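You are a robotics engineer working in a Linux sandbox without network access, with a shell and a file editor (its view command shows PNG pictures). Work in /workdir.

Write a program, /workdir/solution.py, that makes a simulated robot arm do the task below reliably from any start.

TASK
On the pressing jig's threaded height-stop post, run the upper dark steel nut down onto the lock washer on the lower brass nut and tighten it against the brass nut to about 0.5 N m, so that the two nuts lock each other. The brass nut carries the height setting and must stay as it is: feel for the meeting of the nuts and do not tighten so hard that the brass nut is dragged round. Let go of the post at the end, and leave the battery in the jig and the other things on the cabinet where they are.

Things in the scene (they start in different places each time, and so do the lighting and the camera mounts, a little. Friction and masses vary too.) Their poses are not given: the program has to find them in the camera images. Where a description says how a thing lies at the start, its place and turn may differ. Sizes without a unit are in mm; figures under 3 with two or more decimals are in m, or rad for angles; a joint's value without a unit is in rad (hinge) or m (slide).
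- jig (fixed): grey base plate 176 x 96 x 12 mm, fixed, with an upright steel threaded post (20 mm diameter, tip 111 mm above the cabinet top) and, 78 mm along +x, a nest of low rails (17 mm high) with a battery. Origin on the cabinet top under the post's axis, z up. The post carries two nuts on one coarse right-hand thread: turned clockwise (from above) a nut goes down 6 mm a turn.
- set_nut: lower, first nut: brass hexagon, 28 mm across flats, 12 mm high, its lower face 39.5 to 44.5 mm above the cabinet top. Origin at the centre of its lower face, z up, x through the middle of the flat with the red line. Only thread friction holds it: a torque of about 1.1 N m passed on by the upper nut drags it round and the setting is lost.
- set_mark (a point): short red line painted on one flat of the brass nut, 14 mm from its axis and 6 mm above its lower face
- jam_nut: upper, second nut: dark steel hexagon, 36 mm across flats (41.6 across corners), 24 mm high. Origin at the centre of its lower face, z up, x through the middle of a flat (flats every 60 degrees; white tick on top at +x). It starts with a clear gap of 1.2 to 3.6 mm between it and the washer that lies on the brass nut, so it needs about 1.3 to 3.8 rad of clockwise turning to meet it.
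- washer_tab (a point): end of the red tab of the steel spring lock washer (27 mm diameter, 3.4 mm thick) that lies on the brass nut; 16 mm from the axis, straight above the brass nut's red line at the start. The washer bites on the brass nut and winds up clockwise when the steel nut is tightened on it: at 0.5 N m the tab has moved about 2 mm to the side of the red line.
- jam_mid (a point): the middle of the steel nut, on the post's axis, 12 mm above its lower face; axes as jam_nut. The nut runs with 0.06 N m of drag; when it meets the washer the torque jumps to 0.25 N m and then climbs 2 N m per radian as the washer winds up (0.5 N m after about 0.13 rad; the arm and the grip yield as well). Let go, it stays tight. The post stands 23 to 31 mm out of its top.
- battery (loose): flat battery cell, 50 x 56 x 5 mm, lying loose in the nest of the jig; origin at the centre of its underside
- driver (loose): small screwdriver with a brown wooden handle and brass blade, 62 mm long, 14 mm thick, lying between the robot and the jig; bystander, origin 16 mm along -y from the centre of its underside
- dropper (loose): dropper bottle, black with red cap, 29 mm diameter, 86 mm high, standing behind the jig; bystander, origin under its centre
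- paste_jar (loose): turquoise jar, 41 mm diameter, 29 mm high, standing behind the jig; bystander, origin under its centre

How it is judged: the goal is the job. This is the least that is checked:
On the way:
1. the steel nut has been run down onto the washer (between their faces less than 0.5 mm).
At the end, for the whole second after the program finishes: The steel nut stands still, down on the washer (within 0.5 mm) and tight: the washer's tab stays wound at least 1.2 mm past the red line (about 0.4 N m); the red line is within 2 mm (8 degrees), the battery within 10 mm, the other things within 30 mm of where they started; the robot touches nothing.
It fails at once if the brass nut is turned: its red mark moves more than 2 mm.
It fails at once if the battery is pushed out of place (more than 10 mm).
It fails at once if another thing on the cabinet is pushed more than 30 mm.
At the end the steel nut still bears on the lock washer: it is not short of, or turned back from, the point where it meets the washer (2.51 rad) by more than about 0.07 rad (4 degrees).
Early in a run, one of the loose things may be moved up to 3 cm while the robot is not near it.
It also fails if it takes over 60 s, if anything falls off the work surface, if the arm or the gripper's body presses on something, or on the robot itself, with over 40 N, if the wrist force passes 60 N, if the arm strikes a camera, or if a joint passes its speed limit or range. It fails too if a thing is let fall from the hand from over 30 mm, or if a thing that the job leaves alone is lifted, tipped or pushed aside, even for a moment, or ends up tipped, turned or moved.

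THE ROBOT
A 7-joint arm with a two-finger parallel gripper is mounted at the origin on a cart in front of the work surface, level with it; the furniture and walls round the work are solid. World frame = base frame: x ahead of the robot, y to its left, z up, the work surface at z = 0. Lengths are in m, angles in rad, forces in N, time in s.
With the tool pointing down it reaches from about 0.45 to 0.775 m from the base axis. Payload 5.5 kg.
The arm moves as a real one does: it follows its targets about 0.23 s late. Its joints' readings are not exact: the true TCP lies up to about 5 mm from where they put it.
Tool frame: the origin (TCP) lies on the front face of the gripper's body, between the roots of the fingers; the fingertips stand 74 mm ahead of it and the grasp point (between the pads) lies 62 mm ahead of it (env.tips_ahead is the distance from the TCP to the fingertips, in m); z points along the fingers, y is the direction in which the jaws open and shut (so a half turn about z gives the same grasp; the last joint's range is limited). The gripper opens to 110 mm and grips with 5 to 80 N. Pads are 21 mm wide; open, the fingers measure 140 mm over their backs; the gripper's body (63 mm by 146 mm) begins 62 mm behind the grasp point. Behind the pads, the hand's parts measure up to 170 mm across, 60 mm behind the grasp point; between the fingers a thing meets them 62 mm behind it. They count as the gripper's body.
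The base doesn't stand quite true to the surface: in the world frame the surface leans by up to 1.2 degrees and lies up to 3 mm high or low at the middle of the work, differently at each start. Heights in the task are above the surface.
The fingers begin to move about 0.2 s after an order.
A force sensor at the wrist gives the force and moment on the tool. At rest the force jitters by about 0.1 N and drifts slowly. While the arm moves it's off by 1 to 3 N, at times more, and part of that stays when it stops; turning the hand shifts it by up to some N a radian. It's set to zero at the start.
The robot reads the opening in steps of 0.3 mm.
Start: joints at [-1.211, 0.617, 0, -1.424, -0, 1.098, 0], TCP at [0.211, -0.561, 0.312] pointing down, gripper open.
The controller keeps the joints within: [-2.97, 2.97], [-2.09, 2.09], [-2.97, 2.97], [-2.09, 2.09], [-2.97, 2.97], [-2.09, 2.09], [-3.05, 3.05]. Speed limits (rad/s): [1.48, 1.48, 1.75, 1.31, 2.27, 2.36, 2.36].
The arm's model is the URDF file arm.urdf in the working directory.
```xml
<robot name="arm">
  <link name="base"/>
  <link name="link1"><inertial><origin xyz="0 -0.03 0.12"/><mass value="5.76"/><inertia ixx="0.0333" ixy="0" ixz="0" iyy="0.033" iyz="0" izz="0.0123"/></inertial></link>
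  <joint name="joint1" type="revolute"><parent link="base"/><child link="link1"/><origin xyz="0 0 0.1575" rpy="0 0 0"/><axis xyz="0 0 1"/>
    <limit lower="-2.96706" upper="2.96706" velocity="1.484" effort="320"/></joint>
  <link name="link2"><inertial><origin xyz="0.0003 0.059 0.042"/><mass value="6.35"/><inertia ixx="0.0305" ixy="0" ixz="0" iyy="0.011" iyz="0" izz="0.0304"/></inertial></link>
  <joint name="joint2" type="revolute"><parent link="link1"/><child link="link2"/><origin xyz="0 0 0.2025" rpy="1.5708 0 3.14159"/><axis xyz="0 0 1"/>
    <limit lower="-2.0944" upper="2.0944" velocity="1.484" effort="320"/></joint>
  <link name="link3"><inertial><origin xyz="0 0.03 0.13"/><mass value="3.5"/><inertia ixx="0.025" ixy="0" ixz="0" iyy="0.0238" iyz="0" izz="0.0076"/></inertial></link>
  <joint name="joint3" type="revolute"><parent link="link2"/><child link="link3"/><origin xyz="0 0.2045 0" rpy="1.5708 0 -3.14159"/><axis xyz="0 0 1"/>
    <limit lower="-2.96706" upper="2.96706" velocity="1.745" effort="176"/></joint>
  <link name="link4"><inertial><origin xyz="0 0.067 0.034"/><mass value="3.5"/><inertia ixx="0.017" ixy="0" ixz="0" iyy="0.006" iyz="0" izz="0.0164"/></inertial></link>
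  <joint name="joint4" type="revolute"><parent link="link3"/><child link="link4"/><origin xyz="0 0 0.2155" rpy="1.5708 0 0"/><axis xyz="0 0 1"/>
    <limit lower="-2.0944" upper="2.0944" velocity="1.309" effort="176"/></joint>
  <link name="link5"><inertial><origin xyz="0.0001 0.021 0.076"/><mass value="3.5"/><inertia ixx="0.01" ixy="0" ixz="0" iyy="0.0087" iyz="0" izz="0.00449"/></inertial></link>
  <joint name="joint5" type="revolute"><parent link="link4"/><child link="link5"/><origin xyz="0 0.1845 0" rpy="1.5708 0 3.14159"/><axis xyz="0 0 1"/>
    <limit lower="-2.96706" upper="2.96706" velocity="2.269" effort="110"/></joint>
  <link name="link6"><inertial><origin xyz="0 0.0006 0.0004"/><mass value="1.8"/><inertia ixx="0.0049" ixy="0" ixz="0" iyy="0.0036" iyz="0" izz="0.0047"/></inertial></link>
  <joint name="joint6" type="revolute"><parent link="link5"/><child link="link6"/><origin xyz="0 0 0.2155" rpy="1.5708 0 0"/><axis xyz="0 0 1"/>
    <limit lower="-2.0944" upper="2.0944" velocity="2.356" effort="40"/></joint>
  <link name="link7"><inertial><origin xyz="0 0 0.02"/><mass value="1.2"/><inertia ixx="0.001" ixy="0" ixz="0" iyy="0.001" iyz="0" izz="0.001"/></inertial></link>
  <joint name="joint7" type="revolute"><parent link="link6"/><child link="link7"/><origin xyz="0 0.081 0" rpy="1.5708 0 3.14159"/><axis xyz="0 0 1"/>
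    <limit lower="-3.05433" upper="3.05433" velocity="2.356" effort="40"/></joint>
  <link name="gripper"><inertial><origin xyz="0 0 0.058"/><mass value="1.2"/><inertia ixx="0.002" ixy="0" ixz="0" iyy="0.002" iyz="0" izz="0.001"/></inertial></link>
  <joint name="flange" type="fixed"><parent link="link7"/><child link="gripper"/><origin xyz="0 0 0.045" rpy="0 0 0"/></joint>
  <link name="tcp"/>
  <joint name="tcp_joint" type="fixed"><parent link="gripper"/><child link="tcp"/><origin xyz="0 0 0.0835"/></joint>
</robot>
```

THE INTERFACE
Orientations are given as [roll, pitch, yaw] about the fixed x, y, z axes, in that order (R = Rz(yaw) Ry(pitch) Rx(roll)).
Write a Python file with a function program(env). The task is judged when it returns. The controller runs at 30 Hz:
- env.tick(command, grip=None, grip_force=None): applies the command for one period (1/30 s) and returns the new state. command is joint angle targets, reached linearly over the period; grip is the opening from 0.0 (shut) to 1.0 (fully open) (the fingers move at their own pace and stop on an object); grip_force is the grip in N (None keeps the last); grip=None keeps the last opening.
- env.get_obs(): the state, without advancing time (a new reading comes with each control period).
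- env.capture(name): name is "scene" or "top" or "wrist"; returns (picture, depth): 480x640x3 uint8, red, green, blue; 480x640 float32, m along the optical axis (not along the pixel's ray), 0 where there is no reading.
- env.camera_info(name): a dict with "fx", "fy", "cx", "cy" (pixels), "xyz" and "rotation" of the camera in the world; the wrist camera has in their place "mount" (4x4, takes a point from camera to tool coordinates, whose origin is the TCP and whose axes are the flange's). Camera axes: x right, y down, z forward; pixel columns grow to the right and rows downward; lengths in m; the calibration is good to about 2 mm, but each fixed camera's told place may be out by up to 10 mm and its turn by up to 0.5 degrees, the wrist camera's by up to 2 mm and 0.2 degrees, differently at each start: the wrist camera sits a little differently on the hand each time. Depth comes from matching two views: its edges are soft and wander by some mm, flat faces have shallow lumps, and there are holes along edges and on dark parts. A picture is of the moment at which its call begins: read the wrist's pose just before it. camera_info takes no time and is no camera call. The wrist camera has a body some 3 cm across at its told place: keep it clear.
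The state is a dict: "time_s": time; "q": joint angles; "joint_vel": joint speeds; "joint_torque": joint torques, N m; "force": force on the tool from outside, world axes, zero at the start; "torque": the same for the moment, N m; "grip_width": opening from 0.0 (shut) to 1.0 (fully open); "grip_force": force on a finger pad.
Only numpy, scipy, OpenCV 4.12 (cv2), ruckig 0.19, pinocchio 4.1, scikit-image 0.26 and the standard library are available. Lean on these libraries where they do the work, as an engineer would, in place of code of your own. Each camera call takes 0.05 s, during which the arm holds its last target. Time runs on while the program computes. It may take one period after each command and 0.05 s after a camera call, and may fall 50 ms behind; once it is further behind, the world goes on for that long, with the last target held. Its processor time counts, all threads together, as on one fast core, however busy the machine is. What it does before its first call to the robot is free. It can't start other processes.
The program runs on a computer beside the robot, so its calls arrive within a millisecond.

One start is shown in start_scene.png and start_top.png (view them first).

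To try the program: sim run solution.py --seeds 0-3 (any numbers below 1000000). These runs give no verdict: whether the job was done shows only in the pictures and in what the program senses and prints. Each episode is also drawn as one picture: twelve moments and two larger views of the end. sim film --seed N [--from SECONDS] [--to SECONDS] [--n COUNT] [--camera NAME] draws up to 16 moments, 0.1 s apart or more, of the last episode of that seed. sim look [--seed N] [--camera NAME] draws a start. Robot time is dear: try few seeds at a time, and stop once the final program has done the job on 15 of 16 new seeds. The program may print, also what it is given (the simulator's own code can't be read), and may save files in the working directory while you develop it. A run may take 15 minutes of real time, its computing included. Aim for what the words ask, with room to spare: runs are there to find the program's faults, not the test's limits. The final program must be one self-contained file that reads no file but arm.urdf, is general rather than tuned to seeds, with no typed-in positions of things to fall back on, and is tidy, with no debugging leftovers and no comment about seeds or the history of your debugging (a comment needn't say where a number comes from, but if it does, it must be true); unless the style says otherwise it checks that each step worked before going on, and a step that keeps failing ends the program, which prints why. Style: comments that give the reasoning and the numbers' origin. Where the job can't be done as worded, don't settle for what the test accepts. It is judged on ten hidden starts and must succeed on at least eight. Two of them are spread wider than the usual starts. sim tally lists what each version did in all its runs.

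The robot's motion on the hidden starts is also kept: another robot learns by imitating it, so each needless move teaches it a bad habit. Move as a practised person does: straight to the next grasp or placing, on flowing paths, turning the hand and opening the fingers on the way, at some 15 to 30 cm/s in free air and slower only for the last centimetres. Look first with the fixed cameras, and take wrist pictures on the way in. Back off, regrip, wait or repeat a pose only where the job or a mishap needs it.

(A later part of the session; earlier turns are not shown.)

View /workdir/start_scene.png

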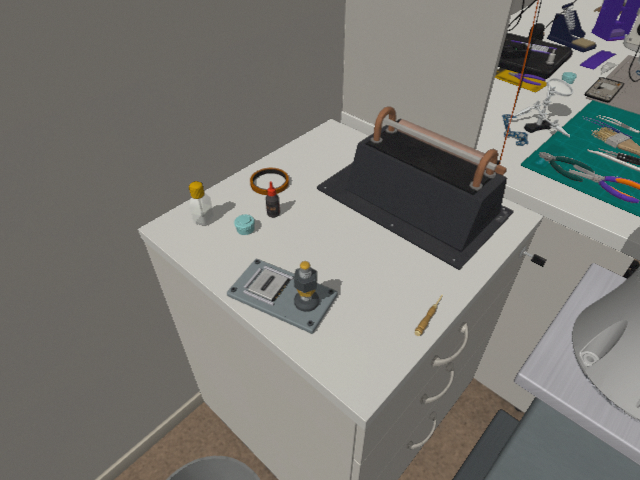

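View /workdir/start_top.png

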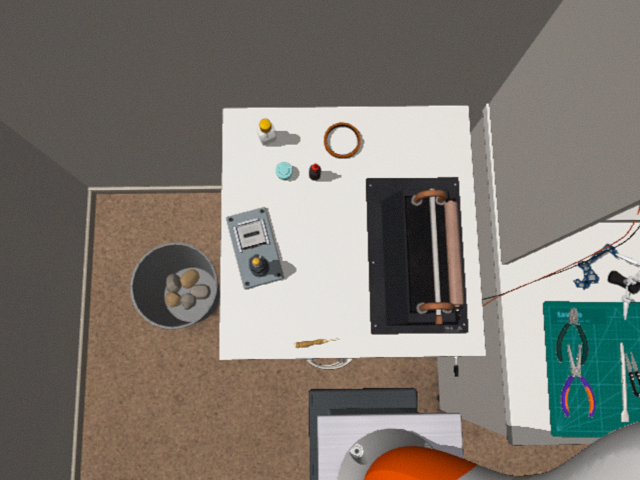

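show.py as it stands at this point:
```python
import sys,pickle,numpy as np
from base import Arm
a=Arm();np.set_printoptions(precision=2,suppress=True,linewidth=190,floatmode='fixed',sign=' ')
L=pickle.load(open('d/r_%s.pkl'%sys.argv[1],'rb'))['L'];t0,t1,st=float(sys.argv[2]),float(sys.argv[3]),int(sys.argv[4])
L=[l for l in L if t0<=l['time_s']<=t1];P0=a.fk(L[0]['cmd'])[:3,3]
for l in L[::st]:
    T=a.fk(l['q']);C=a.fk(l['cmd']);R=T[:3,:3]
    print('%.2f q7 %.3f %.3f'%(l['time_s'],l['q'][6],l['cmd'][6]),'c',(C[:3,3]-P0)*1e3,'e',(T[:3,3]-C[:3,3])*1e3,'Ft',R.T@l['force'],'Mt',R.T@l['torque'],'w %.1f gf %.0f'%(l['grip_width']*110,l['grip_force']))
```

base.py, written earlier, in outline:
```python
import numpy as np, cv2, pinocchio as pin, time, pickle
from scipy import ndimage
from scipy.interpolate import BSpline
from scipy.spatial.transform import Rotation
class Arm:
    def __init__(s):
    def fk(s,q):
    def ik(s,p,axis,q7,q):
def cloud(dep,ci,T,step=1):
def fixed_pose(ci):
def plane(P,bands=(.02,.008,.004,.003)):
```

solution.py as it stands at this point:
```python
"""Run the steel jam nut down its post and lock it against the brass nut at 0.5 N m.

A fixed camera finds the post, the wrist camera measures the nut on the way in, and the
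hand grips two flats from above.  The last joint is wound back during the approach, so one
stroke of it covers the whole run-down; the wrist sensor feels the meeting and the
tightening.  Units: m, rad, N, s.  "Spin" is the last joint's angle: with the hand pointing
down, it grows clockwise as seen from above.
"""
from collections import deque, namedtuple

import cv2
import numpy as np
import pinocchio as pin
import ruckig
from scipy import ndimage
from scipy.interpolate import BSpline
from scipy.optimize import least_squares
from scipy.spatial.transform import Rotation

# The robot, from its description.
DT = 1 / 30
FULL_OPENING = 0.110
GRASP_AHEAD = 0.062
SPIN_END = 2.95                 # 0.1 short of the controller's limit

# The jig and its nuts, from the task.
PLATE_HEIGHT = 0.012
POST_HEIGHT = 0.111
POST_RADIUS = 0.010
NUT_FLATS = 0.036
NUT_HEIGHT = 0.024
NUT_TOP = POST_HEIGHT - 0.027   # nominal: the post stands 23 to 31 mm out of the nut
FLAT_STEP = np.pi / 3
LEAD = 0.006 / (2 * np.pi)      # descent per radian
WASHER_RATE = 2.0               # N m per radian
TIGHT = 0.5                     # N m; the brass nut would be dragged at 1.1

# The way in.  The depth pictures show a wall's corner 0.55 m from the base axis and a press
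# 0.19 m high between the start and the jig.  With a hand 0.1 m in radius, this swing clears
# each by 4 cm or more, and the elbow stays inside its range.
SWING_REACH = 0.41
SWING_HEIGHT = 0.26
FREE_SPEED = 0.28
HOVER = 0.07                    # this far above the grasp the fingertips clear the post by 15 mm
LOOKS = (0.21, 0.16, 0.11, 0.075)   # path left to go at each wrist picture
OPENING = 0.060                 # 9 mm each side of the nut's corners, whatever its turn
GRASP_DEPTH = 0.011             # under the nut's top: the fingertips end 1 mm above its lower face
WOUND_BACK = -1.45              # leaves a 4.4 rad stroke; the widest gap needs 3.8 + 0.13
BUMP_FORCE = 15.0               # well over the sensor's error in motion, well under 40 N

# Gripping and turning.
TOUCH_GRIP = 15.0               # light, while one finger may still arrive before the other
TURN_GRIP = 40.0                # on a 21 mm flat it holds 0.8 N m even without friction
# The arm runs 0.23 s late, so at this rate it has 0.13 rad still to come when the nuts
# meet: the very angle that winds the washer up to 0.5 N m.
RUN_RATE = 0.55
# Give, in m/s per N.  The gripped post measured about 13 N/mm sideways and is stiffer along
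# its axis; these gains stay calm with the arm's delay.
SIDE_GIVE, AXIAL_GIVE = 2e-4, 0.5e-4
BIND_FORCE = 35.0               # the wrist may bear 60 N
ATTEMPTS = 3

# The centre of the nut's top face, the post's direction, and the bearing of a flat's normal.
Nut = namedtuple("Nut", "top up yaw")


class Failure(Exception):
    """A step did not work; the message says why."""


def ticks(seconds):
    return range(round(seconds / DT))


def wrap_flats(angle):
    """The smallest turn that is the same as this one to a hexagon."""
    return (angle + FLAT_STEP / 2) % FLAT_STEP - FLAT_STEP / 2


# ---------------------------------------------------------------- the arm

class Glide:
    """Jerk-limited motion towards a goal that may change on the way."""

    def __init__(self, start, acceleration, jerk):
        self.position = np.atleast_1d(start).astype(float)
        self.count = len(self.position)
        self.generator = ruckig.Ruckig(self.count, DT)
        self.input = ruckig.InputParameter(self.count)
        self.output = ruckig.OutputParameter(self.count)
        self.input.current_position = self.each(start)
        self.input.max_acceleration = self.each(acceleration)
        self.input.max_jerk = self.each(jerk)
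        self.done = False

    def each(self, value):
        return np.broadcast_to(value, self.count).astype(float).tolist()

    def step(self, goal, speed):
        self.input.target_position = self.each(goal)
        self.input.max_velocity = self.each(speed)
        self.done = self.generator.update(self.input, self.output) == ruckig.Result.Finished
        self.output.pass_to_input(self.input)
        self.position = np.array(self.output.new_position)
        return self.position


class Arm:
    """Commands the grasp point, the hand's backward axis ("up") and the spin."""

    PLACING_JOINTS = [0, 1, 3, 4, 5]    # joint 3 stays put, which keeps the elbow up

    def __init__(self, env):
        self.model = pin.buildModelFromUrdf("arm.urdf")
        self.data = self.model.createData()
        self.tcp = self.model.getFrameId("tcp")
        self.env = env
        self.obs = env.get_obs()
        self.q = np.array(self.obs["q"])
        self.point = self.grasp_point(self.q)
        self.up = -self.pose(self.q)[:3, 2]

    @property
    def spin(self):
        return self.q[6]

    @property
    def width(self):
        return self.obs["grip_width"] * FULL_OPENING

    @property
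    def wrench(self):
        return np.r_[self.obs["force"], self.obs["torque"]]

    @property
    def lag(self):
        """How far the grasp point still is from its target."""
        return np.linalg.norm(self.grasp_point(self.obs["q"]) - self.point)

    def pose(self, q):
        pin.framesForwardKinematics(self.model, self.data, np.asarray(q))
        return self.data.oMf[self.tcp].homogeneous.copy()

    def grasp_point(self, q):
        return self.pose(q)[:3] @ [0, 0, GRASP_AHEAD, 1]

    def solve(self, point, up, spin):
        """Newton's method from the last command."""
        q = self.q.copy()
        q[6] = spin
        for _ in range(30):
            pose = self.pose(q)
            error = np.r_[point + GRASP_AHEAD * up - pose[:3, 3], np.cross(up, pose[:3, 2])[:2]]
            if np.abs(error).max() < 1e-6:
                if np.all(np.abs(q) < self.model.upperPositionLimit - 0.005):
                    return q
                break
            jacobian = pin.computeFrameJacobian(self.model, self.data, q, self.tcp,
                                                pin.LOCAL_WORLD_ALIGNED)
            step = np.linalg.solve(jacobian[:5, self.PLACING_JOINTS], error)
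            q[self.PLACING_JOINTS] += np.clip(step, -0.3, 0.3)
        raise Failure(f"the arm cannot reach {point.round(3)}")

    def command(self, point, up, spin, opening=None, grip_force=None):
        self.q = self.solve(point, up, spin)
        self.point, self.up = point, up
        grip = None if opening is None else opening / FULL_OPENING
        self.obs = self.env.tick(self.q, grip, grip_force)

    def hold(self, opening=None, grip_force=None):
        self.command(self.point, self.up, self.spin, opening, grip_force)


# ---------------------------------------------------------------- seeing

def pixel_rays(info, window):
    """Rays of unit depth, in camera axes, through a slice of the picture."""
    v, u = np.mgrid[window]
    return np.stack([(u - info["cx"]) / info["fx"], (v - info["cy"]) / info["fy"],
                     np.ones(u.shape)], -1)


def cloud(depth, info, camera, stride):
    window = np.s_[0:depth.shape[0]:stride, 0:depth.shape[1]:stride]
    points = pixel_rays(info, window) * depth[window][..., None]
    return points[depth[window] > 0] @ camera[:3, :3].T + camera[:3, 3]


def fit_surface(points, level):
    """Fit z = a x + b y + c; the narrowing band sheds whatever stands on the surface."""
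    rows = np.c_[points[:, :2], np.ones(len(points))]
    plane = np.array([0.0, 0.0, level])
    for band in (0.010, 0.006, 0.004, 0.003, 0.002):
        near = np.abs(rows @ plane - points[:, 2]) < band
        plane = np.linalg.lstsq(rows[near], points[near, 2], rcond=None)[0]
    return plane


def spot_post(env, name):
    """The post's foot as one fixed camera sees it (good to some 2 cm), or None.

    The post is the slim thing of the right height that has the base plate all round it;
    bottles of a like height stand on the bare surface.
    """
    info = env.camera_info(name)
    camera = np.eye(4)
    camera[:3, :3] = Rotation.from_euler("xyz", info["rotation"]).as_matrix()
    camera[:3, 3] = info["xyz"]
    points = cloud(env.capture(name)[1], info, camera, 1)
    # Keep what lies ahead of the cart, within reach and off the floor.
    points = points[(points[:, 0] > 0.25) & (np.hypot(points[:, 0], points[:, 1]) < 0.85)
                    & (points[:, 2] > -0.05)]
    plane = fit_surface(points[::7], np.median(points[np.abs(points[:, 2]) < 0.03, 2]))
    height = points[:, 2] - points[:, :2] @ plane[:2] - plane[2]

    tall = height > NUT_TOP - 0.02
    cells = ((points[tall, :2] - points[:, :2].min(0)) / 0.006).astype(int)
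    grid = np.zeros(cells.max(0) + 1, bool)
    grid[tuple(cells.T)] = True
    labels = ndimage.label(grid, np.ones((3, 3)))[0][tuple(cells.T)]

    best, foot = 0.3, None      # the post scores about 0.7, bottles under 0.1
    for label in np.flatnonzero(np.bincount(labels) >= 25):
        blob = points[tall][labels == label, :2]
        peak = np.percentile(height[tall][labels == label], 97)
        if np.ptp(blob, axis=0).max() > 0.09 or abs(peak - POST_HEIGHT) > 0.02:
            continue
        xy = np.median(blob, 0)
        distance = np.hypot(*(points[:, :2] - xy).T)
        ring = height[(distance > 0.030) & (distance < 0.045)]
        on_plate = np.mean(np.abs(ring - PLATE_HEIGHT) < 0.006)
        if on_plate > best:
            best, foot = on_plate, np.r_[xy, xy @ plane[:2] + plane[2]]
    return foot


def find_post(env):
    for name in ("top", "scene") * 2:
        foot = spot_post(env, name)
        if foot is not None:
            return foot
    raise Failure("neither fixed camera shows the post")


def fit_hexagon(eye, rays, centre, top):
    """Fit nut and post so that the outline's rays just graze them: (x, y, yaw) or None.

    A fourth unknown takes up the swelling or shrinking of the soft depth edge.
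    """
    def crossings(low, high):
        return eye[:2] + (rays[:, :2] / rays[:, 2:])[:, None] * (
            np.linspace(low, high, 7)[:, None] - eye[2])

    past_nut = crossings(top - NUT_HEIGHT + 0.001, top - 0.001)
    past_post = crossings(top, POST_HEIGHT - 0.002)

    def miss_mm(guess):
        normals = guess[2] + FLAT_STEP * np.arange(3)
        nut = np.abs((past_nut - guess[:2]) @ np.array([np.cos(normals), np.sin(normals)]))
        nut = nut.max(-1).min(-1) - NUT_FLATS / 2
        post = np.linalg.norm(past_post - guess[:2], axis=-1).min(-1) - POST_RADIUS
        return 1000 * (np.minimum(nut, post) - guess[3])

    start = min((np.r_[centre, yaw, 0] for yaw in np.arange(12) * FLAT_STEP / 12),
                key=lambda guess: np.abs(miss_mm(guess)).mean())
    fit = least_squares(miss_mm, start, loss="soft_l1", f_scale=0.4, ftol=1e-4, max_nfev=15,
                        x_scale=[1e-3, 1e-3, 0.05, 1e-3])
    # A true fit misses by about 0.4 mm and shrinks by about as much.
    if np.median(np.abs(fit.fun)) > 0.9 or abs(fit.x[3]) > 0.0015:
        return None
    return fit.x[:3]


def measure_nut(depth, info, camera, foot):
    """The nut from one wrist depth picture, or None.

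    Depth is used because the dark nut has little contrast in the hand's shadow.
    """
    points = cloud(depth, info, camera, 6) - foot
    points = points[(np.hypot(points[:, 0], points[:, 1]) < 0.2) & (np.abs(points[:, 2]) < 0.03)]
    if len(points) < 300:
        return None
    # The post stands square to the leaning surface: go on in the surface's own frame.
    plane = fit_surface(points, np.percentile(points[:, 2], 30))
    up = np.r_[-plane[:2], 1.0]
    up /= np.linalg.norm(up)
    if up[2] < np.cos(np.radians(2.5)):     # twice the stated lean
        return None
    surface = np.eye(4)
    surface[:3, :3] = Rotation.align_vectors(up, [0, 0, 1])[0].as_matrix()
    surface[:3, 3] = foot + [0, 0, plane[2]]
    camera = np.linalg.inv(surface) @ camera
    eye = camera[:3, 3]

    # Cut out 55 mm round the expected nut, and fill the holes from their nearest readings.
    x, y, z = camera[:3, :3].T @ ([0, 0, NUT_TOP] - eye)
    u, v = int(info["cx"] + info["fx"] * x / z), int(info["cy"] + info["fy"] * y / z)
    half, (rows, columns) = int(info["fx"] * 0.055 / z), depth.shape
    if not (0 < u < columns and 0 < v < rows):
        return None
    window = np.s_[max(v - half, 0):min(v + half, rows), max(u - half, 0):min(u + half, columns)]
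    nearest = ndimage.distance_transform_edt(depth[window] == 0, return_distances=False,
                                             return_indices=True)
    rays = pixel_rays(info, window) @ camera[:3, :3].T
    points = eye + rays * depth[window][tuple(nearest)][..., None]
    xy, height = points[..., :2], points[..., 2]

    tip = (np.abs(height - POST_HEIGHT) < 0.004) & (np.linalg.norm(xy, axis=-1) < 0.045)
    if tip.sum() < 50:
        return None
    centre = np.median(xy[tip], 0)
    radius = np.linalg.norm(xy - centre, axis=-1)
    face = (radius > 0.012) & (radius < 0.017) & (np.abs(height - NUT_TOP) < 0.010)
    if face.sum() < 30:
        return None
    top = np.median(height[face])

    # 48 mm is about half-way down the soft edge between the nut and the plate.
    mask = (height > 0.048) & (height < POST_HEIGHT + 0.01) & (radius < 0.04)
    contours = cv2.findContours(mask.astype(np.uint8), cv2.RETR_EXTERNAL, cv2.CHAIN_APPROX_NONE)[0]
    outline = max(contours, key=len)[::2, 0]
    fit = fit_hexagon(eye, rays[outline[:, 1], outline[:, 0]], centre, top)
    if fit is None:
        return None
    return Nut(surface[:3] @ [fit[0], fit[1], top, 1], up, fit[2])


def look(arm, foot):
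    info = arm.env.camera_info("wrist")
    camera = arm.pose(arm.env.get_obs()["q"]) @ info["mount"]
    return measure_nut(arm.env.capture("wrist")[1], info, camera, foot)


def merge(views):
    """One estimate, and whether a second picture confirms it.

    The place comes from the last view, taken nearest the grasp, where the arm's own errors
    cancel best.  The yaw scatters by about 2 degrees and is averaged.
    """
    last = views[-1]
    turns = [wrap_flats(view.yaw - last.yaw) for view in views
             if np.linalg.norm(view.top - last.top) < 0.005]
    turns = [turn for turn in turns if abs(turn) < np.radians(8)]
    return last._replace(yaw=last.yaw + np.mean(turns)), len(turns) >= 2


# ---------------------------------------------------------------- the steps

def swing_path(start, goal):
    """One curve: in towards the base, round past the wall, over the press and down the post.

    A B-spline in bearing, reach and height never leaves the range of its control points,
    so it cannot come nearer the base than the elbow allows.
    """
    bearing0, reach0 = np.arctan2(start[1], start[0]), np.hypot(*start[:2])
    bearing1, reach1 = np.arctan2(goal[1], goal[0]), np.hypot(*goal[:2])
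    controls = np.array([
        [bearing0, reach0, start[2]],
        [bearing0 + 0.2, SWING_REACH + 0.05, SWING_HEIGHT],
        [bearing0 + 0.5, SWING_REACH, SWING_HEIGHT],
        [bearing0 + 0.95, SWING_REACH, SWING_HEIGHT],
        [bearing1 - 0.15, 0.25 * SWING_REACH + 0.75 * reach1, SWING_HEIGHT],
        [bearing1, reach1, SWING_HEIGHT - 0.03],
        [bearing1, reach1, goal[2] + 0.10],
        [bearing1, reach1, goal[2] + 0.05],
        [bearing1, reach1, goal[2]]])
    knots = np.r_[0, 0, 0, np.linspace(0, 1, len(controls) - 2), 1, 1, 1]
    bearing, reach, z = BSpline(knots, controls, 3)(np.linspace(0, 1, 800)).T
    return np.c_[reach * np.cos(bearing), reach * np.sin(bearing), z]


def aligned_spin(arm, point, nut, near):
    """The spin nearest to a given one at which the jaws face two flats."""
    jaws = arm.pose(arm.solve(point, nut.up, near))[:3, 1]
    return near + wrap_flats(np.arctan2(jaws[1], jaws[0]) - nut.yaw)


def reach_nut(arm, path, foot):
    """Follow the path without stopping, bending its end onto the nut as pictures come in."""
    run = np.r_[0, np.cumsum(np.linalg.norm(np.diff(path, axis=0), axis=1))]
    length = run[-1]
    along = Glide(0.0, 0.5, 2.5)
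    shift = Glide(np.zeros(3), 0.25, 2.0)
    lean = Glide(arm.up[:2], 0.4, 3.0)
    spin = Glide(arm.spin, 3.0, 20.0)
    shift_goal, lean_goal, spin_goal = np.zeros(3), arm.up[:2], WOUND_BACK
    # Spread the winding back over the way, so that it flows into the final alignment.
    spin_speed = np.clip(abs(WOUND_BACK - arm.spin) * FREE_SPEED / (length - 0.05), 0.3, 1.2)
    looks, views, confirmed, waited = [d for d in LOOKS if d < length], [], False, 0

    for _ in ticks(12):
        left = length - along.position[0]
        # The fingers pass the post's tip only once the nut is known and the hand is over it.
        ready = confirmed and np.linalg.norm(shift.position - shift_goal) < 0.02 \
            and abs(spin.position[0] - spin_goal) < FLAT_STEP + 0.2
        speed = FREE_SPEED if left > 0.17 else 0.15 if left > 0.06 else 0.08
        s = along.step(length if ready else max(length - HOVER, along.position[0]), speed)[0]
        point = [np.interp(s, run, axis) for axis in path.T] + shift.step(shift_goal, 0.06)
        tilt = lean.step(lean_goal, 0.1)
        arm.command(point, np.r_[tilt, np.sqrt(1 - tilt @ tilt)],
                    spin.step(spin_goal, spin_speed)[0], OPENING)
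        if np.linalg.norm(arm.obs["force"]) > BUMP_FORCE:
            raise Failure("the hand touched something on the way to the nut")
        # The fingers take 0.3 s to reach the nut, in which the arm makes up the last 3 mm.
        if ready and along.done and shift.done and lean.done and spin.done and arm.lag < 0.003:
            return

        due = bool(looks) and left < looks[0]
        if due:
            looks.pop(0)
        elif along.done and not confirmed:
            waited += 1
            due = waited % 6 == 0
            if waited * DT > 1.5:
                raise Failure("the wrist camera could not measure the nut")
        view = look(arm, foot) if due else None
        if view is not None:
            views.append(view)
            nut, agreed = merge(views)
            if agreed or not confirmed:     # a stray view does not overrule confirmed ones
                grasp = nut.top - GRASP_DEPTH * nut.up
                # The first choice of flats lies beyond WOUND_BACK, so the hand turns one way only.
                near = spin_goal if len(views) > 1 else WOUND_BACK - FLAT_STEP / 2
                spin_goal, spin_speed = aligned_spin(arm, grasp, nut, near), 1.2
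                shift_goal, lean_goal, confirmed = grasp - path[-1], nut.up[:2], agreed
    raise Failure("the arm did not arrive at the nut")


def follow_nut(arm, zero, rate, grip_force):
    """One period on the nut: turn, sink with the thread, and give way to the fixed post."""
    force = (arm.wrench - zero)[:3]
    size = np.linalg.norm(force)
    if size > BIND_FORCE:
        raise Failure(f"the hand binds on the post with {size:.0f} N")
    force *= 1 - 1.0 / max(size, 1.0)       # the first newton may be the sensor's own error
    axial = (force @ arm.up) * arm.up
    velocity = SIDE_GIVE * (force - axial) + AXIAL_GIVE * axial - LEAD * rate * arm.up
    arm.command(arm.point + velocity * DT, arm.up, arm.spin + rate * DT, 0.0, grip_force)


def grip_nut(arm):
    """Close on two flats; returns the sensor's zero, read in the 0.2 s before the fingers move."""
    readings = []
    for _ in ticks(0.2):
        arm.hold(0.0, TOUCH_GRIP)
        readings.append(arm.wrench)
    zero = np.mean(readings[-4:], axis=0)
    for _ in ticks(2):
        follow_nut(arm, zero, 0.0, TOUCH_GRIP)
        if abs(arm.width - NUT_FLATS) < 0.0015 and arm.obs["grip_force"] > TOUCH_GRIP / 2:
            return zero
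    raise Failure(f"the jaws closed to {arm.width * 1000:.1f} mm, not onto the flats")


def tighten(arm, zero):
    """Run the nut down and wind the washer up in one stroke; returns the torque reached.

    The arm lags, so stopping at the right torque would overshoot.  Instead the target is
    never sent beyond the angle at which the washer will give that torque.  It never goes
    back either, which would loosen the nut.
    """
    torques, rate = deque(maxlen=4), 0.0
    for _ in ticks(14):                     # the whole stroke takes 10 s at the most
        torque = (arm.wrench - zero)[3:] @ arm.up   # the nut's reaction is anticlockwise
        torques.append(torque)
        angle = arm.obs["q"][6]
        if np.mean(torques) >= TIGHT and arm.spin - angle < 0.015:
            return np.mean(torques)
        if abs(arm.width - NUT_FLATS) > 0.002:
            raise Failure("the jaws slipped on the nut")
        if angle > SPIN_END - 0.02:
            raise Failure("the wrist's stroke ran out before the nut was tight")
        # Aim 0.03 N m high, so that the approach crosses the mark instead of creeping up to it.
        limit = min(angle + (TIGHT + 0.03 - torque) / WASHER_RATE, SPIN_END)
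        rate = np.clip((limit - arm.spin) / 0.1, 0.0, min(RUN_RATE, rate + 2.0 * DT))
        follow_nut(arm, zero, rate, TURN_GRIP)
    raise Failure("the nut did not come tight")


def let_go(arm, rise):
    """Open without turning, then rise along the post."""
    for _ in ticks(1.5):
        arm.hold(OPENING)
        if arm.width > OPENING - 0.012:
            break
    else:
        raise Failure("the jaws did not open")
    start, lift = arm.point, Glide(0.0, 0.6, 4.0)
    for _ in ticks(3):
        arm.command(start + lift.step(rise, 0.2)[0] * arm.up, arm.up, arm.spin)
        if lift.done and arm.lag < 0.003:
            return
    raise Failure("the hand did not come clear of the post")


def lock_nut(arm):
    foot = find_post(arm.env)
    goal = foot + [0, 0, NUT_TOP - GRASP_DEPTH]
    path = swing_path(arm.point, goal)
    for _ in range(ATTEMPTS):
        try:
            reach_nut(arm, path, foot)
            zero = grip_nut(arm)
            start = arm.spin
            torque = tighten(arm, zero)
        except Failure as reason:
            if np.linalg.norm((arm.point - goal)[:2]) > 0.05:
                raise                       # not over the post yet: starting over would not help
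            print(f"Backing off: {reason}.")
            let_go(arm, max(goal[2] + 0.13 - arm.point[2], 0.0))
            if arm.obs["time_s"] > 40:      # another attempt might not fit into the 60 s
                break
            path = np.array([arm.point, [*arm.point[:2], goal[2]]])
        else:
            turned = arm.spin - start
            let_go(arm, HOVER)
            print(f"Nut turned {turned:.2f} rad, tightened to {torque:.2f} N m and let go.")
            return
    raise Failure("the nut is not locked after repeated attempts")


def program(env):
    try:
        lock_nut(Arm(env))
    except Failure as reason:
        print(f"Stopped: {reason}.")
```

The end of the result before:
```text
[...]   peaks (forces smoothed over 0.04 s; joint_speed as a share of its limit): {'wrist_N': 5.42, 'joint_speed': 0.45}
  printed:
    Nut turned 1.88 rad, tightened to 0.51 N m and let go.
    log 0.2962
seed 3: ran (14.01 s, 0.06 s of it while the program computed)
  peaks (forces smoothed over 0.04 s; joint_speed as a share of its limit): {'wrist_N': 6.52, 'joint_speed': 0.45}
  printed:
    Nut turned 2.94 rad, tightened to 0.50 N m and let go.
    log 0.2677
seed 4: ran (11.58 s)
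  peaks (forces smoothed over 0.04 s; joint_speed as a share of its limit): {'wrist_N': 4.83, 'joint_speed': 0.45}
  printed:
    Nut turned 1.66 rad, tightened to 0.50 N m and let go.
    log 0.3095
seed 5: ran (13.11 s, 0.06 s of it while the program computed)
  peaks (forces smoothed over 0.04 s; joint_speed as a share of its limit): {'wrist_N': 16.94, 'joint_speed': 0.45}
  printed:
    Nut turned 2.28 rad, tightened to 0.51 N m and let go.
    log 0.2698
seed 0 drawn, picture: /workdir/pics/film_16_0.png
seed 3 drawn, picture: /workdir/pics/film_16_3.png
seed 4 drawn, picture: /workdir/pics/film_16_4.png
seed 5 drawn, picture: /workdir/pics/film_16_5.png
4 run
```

```bash
cd /workdir; python show.py 0.2698 4.8 7 2; python show.py 0.2698 9.8 13 2;  python - <<'E'
import pickle,numpy as np
from base import Arm
a=Arm();L=pickle.load(open('d/r_0.2698.pkl','rb'))['L']
P=np.array([a.fk(l['q'])[:3,3] for l in L]);t=np.array([l['time_s'] for l in L])
for i in range(1,165,5):print('%.2f'%t[i],P[i].round(3),'v %.2f'%(np.linalg.norm(P[i]-P[i-1])/(t[i]-t[i-1])),'q7 %.2f w7 %.2f'%(L[i]['q'][6],L[i]['joint_vel'][6]),'q4 %.2f'%L[i]['q'][3])
print(np.hypot(P[:,0]-.478,P[:,1]+.275).min())
E
```

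View /workdir/pics/film_16_5.png

```text
4.81 q7 -1.958 -2.150 c [ 0.00  0.00  0.00] e [ 0.69 -0.24 25.75] Ft [-0.45  0.77  0.66] Mt [-0.01  0.04  0.02] w 60.0 gf 0
4.88 q7 -2.016 -2.196 c [ 0.00  0.00 -9.17] e [ 0.55 -0.11 27.48] Ft [-1.84  0.37 -0.12] Mt [-0.03  0.03  0.01] w 60.0 gf 0
4.94 q7 -2.072 -2.230 c [  0.00   0.00 -17.53] e [ 0.44 -0.02 27.76] Ft [-1.10 -0.16  0.04] Mt [-0.02  0.03  0.01] w 60.0 gf 0
5.01 q7 -2.123 -2.250 c [  0.00   0.00 -24.33] e [  0.35   0.04  26.19] Ft [-0.33 -0.12  1.04] Mt [ 0.00  0.03  0.02] w 60.0 gf 0
5.08 q7 -2.166 -2.259 c [  0.00   0.00 -29.07] e [  0.27   0.06  22.76] Ft [-0.79 -1.74  0.67] Mt [-0.02  0.03  0.00] w 60.0 gf 0
5.14 q7 -2.199 -2.260 c [  0.00   0.00 -32.17] e [  0.19   0.05  18.46] Ft [ 1.50 -0.79 -0.36] Mt [-0.02  0.03  0.02] w 60.0 gf 0
5.21 q7 -2.222 -2.260 c [  0.00   0.00 -34.38] e [  0.12   0.04  14.44] Ft [ 1.03  0.57 -0.37] Mt [-0.03  0.02 -0.00] w 60.0 gf 0
5.28 q7 -2.237 -2.260 c [  0.00   0.00 -36.38] e [  0.07   0.03  11.45] Ft [ 0.81  0.00  0.64] Mt [-0.03  0.05  0.01] w 60.0 gf 0
5.34 q7 -2.246 -2.260 c [ -0.00  -0.00 -37.97] e [ 0.04  0.01  9.11] Ft [ 0.56 -0.68  1.22] Mt [-0.03  0.04  0.02] w 60.0 gf 0
5.41 q7 -2.252 -2.260 c [ -0.00  -0.00 -38.60] e [ 0.03  0.01  6.62] Ft [ 0.90 -0.38  0.72] Mt [-0.03  0.04  0.01] w 60.0 gf 0
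5.47 q7 -2.255 -2.260 c [  0.00   0.00 -38.66] e [ 0.00 -0.00  4.29] Ft [ 1.06  0.28  1.11] Mt [-0.06  0.06  0.01] w 60.0 gf 0
5.54 q7 -2.257 -2.260 c [  0.00   0.00 -38.66] e [-0.01 -0.01  2.64] Ft [ 1.04  0.29  0.60] Mt [-0.05  0.05  0.02] w 60.0 gf 0
5.61 q7 -2.259 -2.260 c [  0.00   0.00 -38.66] e [-0.01 -0.01  1.58] Ft [ 1.12  0.41  0.71] Mt [-0.05  0.06  0.03] w 60.0 gf 0
5.67 q7 -2.259 -2.260 c [  0.00   0.00 -38.66] e [-0.01 -0.00  0.93] Ft [ 0.96  0.81  0.46] Mt [-0.05  0.06  0.02] w 60.0 gf 0
5.74 q7 -2.260 -2.260 c [  0.00   0.00 -38.66] e [-0.01 -0.00  0.55] Ft [ 0.93  0.27  0.06] Mt [-0.05  0.06  0.03] w 60.0 gf 0
5.81 q7 -2.260 -2.260 c [  0.00   0.00 -38.66] e [-0.00 -0.00  0.32] Ft [ 0.97  0.68 -0.23] Mt [-0.05  0.06  0.02] w 45.9 gf 0
5.88 q7 -2.260 -2.258 c [ -0.09  -0.17 -38.65] e [-0.09 -0.64  0.11] Ft [ -1.20  11.01 -12.70] Mt [-2.21 -0.43  0.08] w 35.7 gf 40
5.94 q7 -2.260 -2.247 c [ -0.17  -0.29 -38.62] e [-0.00 -0.46  0.12] Ft [ -0.95  12.79 -11.67] Mt [-2.59 -0.28  0.07] w 35.7 gf 40
6.01 q7 -2.257 -2.227 c [ -0.26  -0.42 -38.61] e [ 0.08 -0.39  0.10] Ft [ -0.49  12.30 -11.63] Mt [-2.48 -0.24 -0.03] w 35.7 gf 40
6.08 q7 -2.250 -2.198 c [ -0.33  -0.54 -38.61] e [ 0.13 -0.33  0.10] Ft [  0.31  11.48 -11.00] Mt [-2.30 -0.10 -0.04] w 35.7 gf 40
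6.14 q7 -2.237 -2.162 c [ -0.39  -0.66 -38.61] e [ 0.15 -0.24  0.11] Ft [ 0.35  9.80 -9.36] Mt [-2.03 -0.02 -0.04] w 35.7 gf 40
6.21 q7 -2.218 -2.125 c [ -0.44  -0.76 -38.62] e [ 0.17 -0.18  0.11] Ft [ 0.80  8.71 -8.22] Mt [-1.71  0.07 -0.05] w 35.7 gf 40
6.28 q7 -2.192 -2.089 c [ -0.48  -0.84 -38.63] e [ 0.18 -0.12  0.11] Ft [ 0.62  6.44 -6.23] Mt [-1.37  0.19 -0.05] w 35.7 gf 40
6.34 q7 -2.162 -2.052 c [ -0.52  -0.90 -38.65] e [ 0.19 -0.09  0.12] Ft [ 1.84  5.34 -5.09] Mt [-1.01  0.26 -0.04] w 35.7 gf 40
6.41 q7 -2.130 -2.015 c [ -0.53  -0.95 -38.67] e [ 0.18 -0.05  0.13] Ft [ 2.24  3.64 -3.76] Mt [-0.71  0.31 -0.04] w 35.7 gf 40
6.47 q7 -2.096 -1.979 c [ -0.53  -0.98 -38.70] e [ 0.17 -0.04  0.14] Ft [ 2.62  2.30 -2.36] Mt [-0.41  0.38 -0.04] w 35.7 gf 40
6.54 q7 -2.061 -1.942 c [ -0.53  -1.00 -38.73] e [ 0.16 -0.01  0.15] Ft [ 2.82  0.67 -0.96] Mt [-0.17  0.40 -0.05] w 35.7 gf 40
6.61 q7 -2.025 -1.905 c [ -0.51  -1.01 -38.76] e [ 0.15  0.00  0.16] Ft [ 2.45 -0.36 -0.03] Mt [ 0.04  0.41 -0.05] w 35.7 gf 40
6.67 q7 -1.989 -1.869 c [ -0.50  -1.01 -38.80] e [ 0.15  0.01  0.16] Ft [ 3.12 -1.34 -0.63] Mt [ 0.25  0.42 -0.04] w 35.7 gf 40
6.74 q7 -1.952 -1.832 c [ -0.48  -1.00 -38.83] e [ 0.15  0.03  0.17] Ft [ 2.55 -0.62 -0.10] Mt [ 0.40  0.39 -0.05] w 35.7 gf 40
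6.81 q7 -1.916 -1.795 c [ -0.47  -1.00 -38.87] e [ 0.15  0.05  0.18] Ft [ 1.99 -2.34  0.78] Mt [ 0.55  0.35 -0.05] w 35.7 gf 40
6.88 q7 -1.879 -1.759 c [ -0.45  -0.99 -38.90] e [ 0.15  0.06  0.19] Ft [ 1.63 -3.80  1.89] Mt [ 0.65  0.32 -0.05] w 35.7 gf 40
6.94 q7 -1.843 -1.722 c [ -0.41  -0.97 -38.94] e [ 0.14  0.06  0.19] Ft [ 1.44 -4.00  2.43] Mt [ 0.77  0.29 -0.04] w 35.7 gf 40
9.81 q7 -0.266 -0.145 c [ 0.00  0.00  0.00] e [ 0.22 -0.18  0.22] Ft [-0.87 -6.20 -0.77] Mt [ 1.23 -0.26 -0.09] w 35.7 gf 40
9.88 q7 -0.229 -0.109 c [ 0.04 -0.03 -0.03] e [ 0.23 -0.19  0.22] Ft [-0.91 -5.69 -0.56] Mt [ 1.24 -0.25 -0.07] w 35.7 gf 40
9.94 q7 -0.193 -0.072 c [ 0.08 -0.06 -0.07] e [ 0.23 -0.20  0.22] Ft [-0.84 -5.63 -0.21] Mt [ 1.24 -0.25 -0.06] w 35.7 gf 40
10.01 q7 -0.156 -0.035 c [ 0.12 -0.09 -0.10] e [ 0.23 -0.21  0.21] Ft [-1.24 -5.91 -1.21] Mt [ 1.25 -0.27 -0.06] w 35.7 gf 40
10.07 q7 -0.119 0.001 c [ 0.16 -0.13 -0.13] e [ 0.23 -0.22  0.21] Ft [-0.87 -6.09 -1.10] Mt [ 1.24 -0.26 -0.17] w 35.7 gf 40
10.14 q7 -0.083 0.018 c [ 0.20 -0.17 -0.14] e [ 0.23 -0.22  0.21] Ft [-1.63 -6.04 -2.11] Mt [ 1.26 -0.22 -0.33] w 35.7 gf 40
10.21 q7 -0.049 0.018 c [ 0.24 -0.21 -0.14] e [ 0.22 -0.21  0.19] Ft [-0.94 -6.11 -2.77] Mt [ 1.27 -0.19 -0.39] w 35.7 gf 40
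10.28 q7 -0.025 0.018 c [ 0.28 -0.26 -0.13] e [ 0.22 -0.20  0.17] Ft [-0.42 -6.33 -2.34] Mt [ 1.23 -0.15 -0.44] w 35.7 gf 40
10.34 q7 -0.008 0.018 c [ 0.31 -0.30 -0.12] e [ 0.22 -0.19  0.16] Ft [-0.61 -5.59 -3.57] Mt [ 1.19 -0.13 -0.45] w 35.7 gf 40
10.41 q7 0.002 0.020 c [ 0.33 -0.35 -0.12] e [ 0.21 -0.17  0.15] Ft [-0.59 -5.32 -3.41] Mt [ 1.13 -0.11 -0.47] w 35.7 gf 40
10.47 q7 0.009 0.020 c [ 0.35 -0.38 -0.11] e [ 0.21 -0.15  0.14] Ft [-0.67 -4.83 -3.44] Mt [ 1.04 -0.11 -0.50] w 35.7 gf 40
10.54 q7 0.013 0.020 c [ 0.37 -0.40 -0.10] e [ 0.21 -0.15  0.14] Ft [-0.65 -4.50 -3.26] Mt [ 0.97 -0.10 -0.51] w 35.7 gf 40
10.61 q7 0.016 0.020 c [ 0.37 -0.40 -0.10] e [ 0.22 -0.17  0.14] Ft [-0.53 -4.22 -2.98] Mt [ 0.91 -0.09 -0.51] w 35.7 gf 40
10.68 q7 0.017 0.020 c [ 0.37 -0.40 -0.10] e [ 0.22 -0.18  0.14] Ft [-0.47 -4.10 -3.13] Mt [ 0.89 -0.10 -0.53] w 35.7 gf 40
10.74 q7 0.019 0.020 c [ 0.37 -0.40 -0.10] e [ 0.15 -0.11  0.10] Ft [-0.17  0.01  0.13] Mt [ 0.03  0.02  0.01] w 40.4 gf 0
10.81 q7 0.019 0.020 c [ 0.37 -0.40 -0.08] e [ 0.01  0.00 -0.01] Ft [-0.02 -0.19 -0.08] Mt [ 0.02  0.02  0.01] w 54.8 gf 0
10.88 q7 0.020 0.020 c [ 0.36 -0.42  0.56] e [-0.00  0.02 -0.66] Ft [ 0.10 -0.21 -0.09] Mt [ 0.04  0.01  0.01] w 58.7 gf 0
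10.94 q7 0.020 0.020 c [ 0.34 -0.48  2.98] e [ 0.01  0.08 -2.96] Ft [ 0.11 -0.40  0.08] Mt [ 0.04  0.00  0.01] w 59.7 gf 0
11.01 q7 0.020 0.020 c [ 0.31 -0.60  7.98] e [ 0.02  0.18 -7.39] Ft [ 0.09 -0.26  0.34] Mt [ 0.04  0.01  0.01] w 60.0 gf 0
11.07 q7 0.020 0.020 c [ 0.26 -0.80 15.63] e [  0.03   0.31 -13.45] Ft [-0.63 -0.15  0.52] Mt [ 0.05  0.01  0.01] w 60.0 gf 0
11.14 q7 0.020 0.020 c [ 0.19 -1.05 25.45] e [  0.07   0.47 -20.08] Ft [-0.95 -0.14  1.30] Mt [ 0.04  0.02  0.02] w 60.0 gf 0
11.21 q7 0.020 0.020 c [ 0.12 -1.32 36.31] e [  0.12   0.63 -25.81] Ft [-0.14 -0.88  1.67] Mt [ 0.06  0.01  0.01] w 60.0 gf 0
11.28 q7 0.020 0.020 c [ 0.05 -1.59 47.01] e [  0.20   0.76 -29.54] Ft [ 0.22  0.76  1.97] Mt [ 0.02  0.02  0.01] w 60.0 gf 0
11.34 q7 0.020 0.020 c [-0.01 -1.83 56.37] e [  0.29   0.83 -30.51] Ft [ 0.18 -0.61  0.60] Mt [ 0.03  0.02  0.00] w 60.0 gf 0
11.41 q7 0.020 0.020 c [-0.06 -2.00 63.34] e [  0.36   0.81 -28.40] Ft [ 0.10 -0.25 -0.28] Mt [ 0.03  0.00  0.00] w 60.0 gf 0
11.47 q7 0.020 0.020 c [-0.09 -2.11 67.65] e [  0.39   0.73 -23.79] Ft [ 0.93  0.34 -1.10] Mt [ 0.03  0.02  0.01] w 60.0 gf 0
11.54 q7 0.020 0.020 c [-0.10 -2.16 69.50] e [  0.38   0.58 -17.76] Ft [ 0.34 -1.11 -1.09] Mt [ 0.05  0.01  0.01] w 60.0 gf 0
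11.61 q7 0.020 0.020 c [-0.11 -2.17 69.87] e [  0.32   0.42 -11.86] Ft [-0.97  0.06 -1.25] Mt [ 0.03  0.01  0.01] w 60.0 gf 0
11.68 q7 0.020 0.020 c [-0.11 -2.17 69.87] e [ 0.25  0.29 -7.38] Ft [ 0.15 -0.79 -1.21] Mt [ 0.03  0.02  0.02] w 60.0 gf 0
11.74 q7 0.020 0.020 c [-0.11 -2.17 69.87] e [ 0.18  0.19 -4.46] Ft [ 0.44 -0.76  0.10] Mt [ 0.04  0.04  0.03] w 60.0 gf 0
11.81 q7 0.020 0.020 c [-0.11 -2.17 69.87] e [ 0.12  0.11 -2.65] Ft [ 0.97 -0.41 -0.14] Mt [ 0.03  0.06  0.03] w 60.0 gf 0
0.17 [ 0.211 -0.561  0.312] v 0.00 q7 -0.00 w7 0.00 q4 -1.42
0.34 [ 0.211 -0.561  0.312] v 0.01 q7 -0.00 w7 -0.08 q4 -1.43
0.51 [ 0.213 -0.556  0.312] v 0.05 q7 -0.03 w7 -0.26 q4 -1.44
0.68 [ 0.218 -0.542  0.313] v 0.12 q7 -0.08 w7 -0.35 q4 -1.48
0.84 [ 0.227 -0.516  0.314] v 0.20 q7 -0.15 w7 -0.37 q4 -1.55
1.01 [ 0.24  -0.479  0.317] v 0.25 q7 -0.21 w7 -0.38 q4 -1.64
1.18 [ 0.254 -0.437  0.319] v 0.27 q7 -0.27 w7 -0.38 q4 -1.73
1.34 [ 0.269 -0.393  0.32 ] v 0.28 q7 -0.34 w7 -0.38 q4 -1.81
1.51 [ 0.285 -0.35   0.322] v 0.28 q7 -0.40 w7 -0.39 q4 -1.88
1.68 [ 0.306 -0.308  0.322] v 0.28 q7 -0.47 w7 -0.39 q4 -1.93
1.84 [ 0.327 -0.267  0.322] v 0.28 q7 -0.53 w7 -0.38 q4 -1.96
2.01 [ 0.35  -0.227  0.322] v 0.28 q7 -0.60 w7 -0.38 q4 -1.98
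2.17 [ 0.374 -0.187  0.322] v 0.28 q7 -0.66 w7 -0.38 q4 -1.98
2.34 [ 0.399 -0.148  0.322] v 0.28 q7 -0.72 w7 -0.38 q4 -1.95
2.51 [ 0.426 -0.11   0.322] v 0.28 q7 -0.79 w7 -0.38 q4 -1.92
2.67 [ 0.452 -0.071  0.322] v 0.28 q7 -0.85 w7 -0.39 q4 -1.87
2.84 [ 0.476 -0.031  0.322] v 0.28 q7 -0.92 w7 -0.39 q4 -1.81
3.01 [0.499 0.009 0.322] v 0.28 q7 -0.98 w7 -0.39 q4 -1.75
3.17 [0.519 0.052 0.321] v 0.28 q7 -1.05 w7 -0.39 q4 -1.68
3.34 [0.536 0.095 0.32 ] v 0.28 q7 -1.11 w7 -0.38 q4 -1.61
3.51 [0.549 0.14  0.317] v 0.28 q7 -1.18 w7 -0.38 q4 -1.53
3.67 [0.56  0.185 0.313] v 0.28 q7 -1.24 w7 -0.38 q4 -1.46
3.89 [0.569 0.239 0.304] v 0.22 q7 -1.32 w7 -0.32 q4 -1.37
4.11 [0.575 0.282 0.284] v 0.20 q7 -1.40 w7 -0.45 q4 -1.30
4.33 [0.58  0.303 0.251] v 0.16 q7 -1.55 w7 -0.73 q4 -1.27
4.49 [0.583 0.308 0.23 ] v 0.13 q7 -1.69 w7 -0.95 q4 -1.27
4.71 [0.583 0.31  0.208] v 0.09 q7 -1.87 w7 -0.81 q4 -1.27
4.88 [0.583 0.31  0.191] v 0.11 q7 -2.02 w7 -0.86 q4 -1.28
5.04 [0.582 0.31  0.17 ] v 0.12 q7 -2.15 w7 -0.64 q4 -1.29
5.21 [0.582 0.31  0.152] v 0.09 q7 -2.22 w7 -0.28 q4 -1.29
5.38 [0.582 0.31  0.142] v 0.05 q7 -2.25 w7 -0.08 q4 -1.29
5.54 [0.582 0.31  0.136] v 0.02 q7 -2.26 w7 -0.02 q4 -1.29
5.71 [0.582 0.31  0.134] v 0.01 q7 -2.26 w7 -0.01 q4 -1.29
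0.1345717641842473
```

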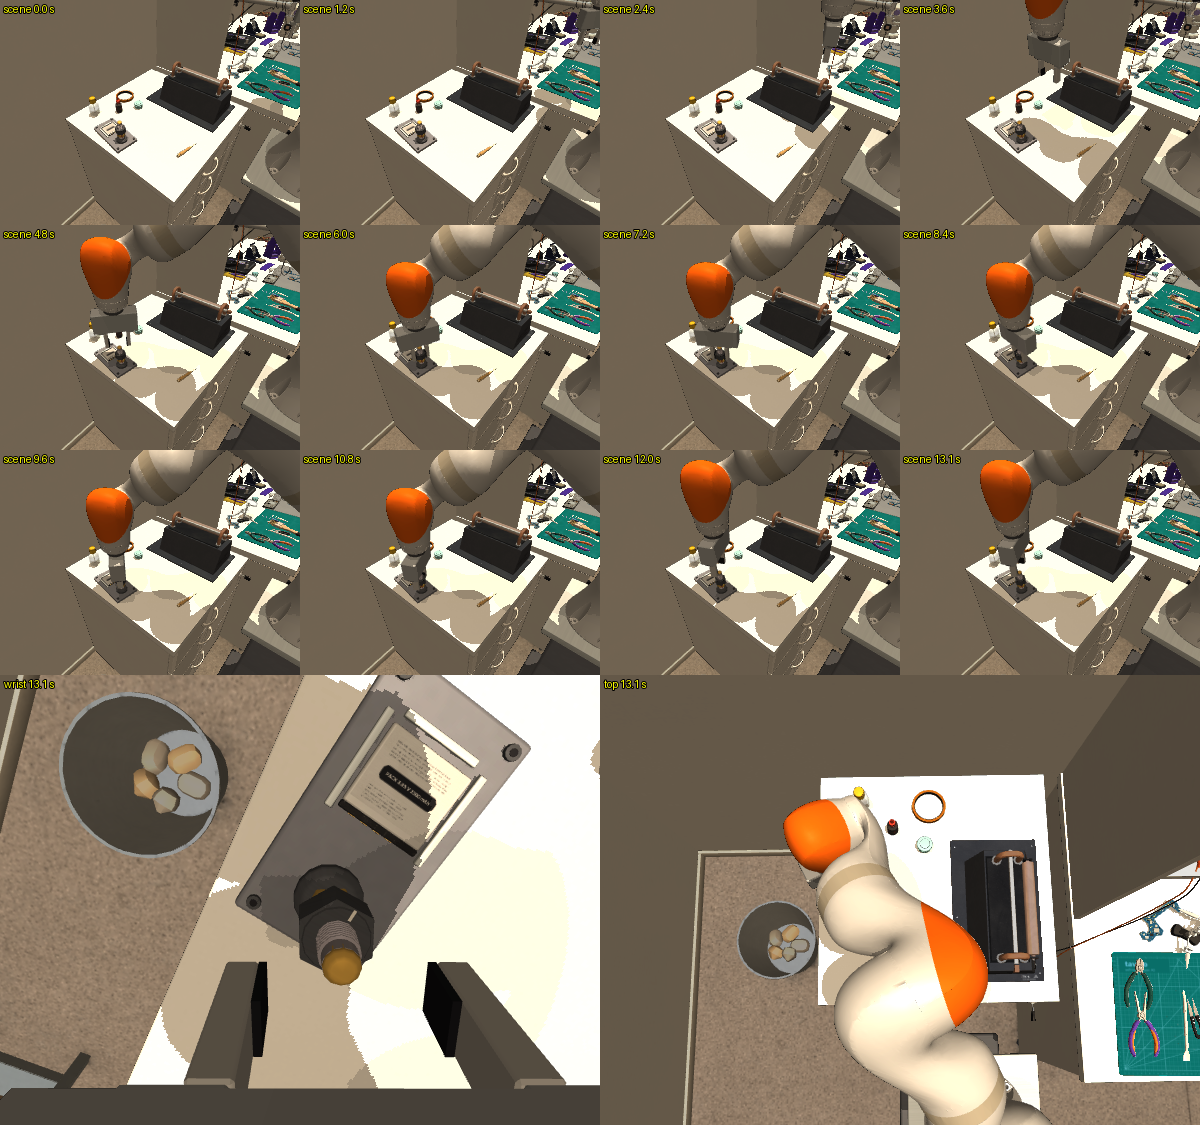

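```bash
cd /workdir; python - <<'E'
s=open('solution.py').read()
def rep(a,b):
    global s
    assert s.count(a)==1,a
    s=s.replace(a,b)
rep("SWING_REACH = 0.41","SWING_REACH = 0.40")
rep("LOOKS = (0.21, 0.16, 0.11, 0.075)   # path left to go at each wrist picture","LOOKS = (0.21, 0.15, 0.09)      # path left to go at each wrist picture")
rep("""        # The fingers pass the post's tip only once the nut is known and the hand is over it.
        ready = confirmed and np.linalg.norm(shift.position - shift_goal) < 0.02 \\
            and abs(spin.position[0] - spin_goal) < FLAT_STEP + 0.2
        speed = FREE_SPEED if left > 0.17 else 0.15 if left > 0.06 else 0.08
""","""        # The fingers pass the post's tip only once the nut is known, and inside a funnel
        # that narrows to less than their clearance by the time they reach the nut.
        ready = confirmed and np.linalg.norm(shift.position - shift_goal) < 0.002 + 0.2 * left
        speed = FREE_SPEED if left > 0.15 else 0.19 if left > 0.05 else 0.09
""")
rep("TOUCH_GRIP = 15.0               # light, while one finger may still arrive before the other","TOUCH_GRIP = 12.0               # light, so that an off-centre grip cannot push hard on the post")
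rep("""    for _ in ticks(14):                     # the whole stroke takes 10 s at the most
""","""    for tick in ticks(14):                  # the whole stroke takes 10 s at the most
""")
rep("""        follow_nut(arm, zero, rate, TURN_GRIP)
""","""        # The grip firms up while the hand centres itself, long before the nuts can meet.
        follow_nut(arm, zero, rate, np.interp(tick * DT, [0.4, 1.2], [TOUCH_GRIP, TURN_GRIP]))
""")
open('solution.py','w').write(s)
E
python - <<'E'
import sys;sys.path.insert(0,'/workdir')
import numpy as np,solution as S
class E:
    def get_obs(s):return dict(q=np.array([-1.211,.617,0,-1.424,0,1.098,0]))
for g in [(.40,.12),(.39,.17),(.5,.1),(.66,.1),(.66,.35),(.42,.36),(.58,.3)]:
    a=S.Arm(E());P=S.swing_path(a.point,np.r_[g,.073]);m=0
    for p in P[::5]:a.q=a.solve(p,np.array([0,0,1.]),0);m=max(m,abs(a.q[3]))
    k=(P[:,1]>-.2)&(P[:,1]<.02)
    print(g,'wall %.3f'%np.hypot(P[:,0]-.478,P[:,1]+.275).min(),'q4 %.3f'%m,'tipz over press %.3f'%(P[k,2].min()-.012))
E
cat > tab.py <<'E'
_p0=program
def program(env):
    arm=Arm(env);lock_nut(arm)
    tgt=arm.point-arm.up*(HOVER+0.016);p0,u0,s0=arm.point.copy(),arm.up.copy(),arm.spin
    sm=lambda x:x*x*(3-2*x)
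    for k in range(45):arm.command(p0+u0*.04*sm(k/44),u0,s0+(1.57-s0)*sm(k/44),.11)
    p0=arm.point.copy();side=-arm.pose(arm.q)[:3,0];M=env.camera_info('wrist')['mount']
    u1=u0*np.cos(.72)+side*np.sin(.72);p1=p0.copy()
    for _ in range(4):
        C=arm.pose(arm.solve(p1,u1,1.57))@M;p1=p1+tgt-(C[:3,3]+.2*C[:3,2])
    for k in range(60):
        w=sm(k/59);u=u0+(u1-u0)*w;arm.command(p0+(p1-p0)*w,u/np.linalg.norm(u),1.57)
    for k in range(20):arm.hold()
    im=env.capture('wrist')[0];cv2.imwrite('tab.png',cv2.resize(cv2.convertScaleAbs(im[170:310,240:400,::-1],alpha=1.8),None,fx=6,fy=6,interpolation=2))
E
cat > inj.py <<'E'
_look=look;_fn=follow_nut;_n=[0,0,0]
def look(arm,foot):
    _n[0]+=1;r=_look(arm,foot);print('look',round(arm.obs['time_s'],2),None if r is None else (r.top.round(4),round(r.yaw,3)))
    return None if _n[0]<=3 else r
def follow_nut(arm,zero,rate,g):
    _n[1]+=1
    if _n[1]==40:raise Failure('injected mid-run')
    if not _n[2] and (arm.wrench-zero)[3:]@arm.up>.42:_n[2]=1;raise Failure('injected when nearly tight')
    _fn(arm,zero,rate,g)
E
cat solution.py tab.py > dev_tab.py; sim run dev_tab.py --seeds 3; cat solution.py inj.py wrap.py > dev_inj.py; sim run dev_inj.py --seeds 5
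```

View /workdir/tab.png

```text
(0.4, 0.12) wall 0.149 q4 2.074 tipz over press 0.245
(0.39, 0.17) wall 0.149 q4 2.052 tipz over press 0.247
(0.5, 0.1) wall 0.148 q4 2.015 tipz over press 0.241
(0.66, 0.1) wall 0.146 q4 2.011 tipz over press 0.238
(0.66, 0.35) wall 0.146 q4 2.010 tipz over press 0.247
(0.42, 0.36) wall 0.148 q4 2.013 tipz over press 0.248
(0.58, 0.3) wall 0.147 q4 2.011 tipz over press 0.247
seed 3: stopped at 14.00 s: the program stopped with an error, or used up its computing time (14.0 s)
  peaks (forces smoothed over 0.04 s; joint_speed as a share of its limit): {'wrist_N': 7.12, 'joint_speed': 0.46}
  printed:
    Traceback (most recent call last):
      File "/workdir/dev_tab.py", line 537, in program
        C=arm.pose(arm.solve(p1,u1,1.57))@M;p1=p1+tgt-(C[:3,3]+.2*C[:3,2])
                   ~~~~~~~~~^^^^^^^^^^^^
      File "/workdir/dev_tab.py", line 162, in solve
        raise Failure(f"the arm cannot reach {point.round(3)}")
    program.Failure: the arm cannot reach [0.486 0.216 0.181]
    Nut turned 2.94 rad, tightened to 0.50 N m and let go.
seed 3 drawn, picture: /workdir/pics/film_17_3.png
1 run
seed 5: ran (22.87 s)
  peaks (forces smoothed over 0.04 s; joint_speed as a share of its limit): {'wrist_N': 23.31, 'joint_speed': 0.51}
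  printed:
    look 3.65 (array([0.5843, 0.3112, 0.0837]), np.float64(0.1))
    look 3.93 (array([0.5837, 0.3115, 0.0832]), np.float64(0.089))
    look 4.25 (array([0.5827, 0.3119, 0.0828]), np.float64(0.088))
    look 4.83 (array([0.5822, 0.3117, 0.0827]), np.float64(0.116))
    look 5.08 (array([0.5821, 0.3118, 0.0826]), np.float64(0.118))
    Backing off: injected mid-run.
    look 9.93 (array([0.5826, 0.3119, 0.0823]), np.float64(0.583))
    look 10.48 (array([0.5822, 0.3114, 0.0822]), np.float64(0.589))
    Backing off: injected when nearly tight.
    look 17.53 (array([0.5852, 0.3115, 0.0808]), np.float64(-0.049))
    look 18.08 (array([0.5839, 0.3119, 0.0807]), np.float64(-0.058))
    Nut turned 0.09 rad, tightened to 0.55 N m and let go.
    log 0.2698
seed 5 drawn, picture: /workdir/pics/film_18_5.png
1 run
```

```text
The path /workdir/tab.png does not exist. Please provide a valid path.
```

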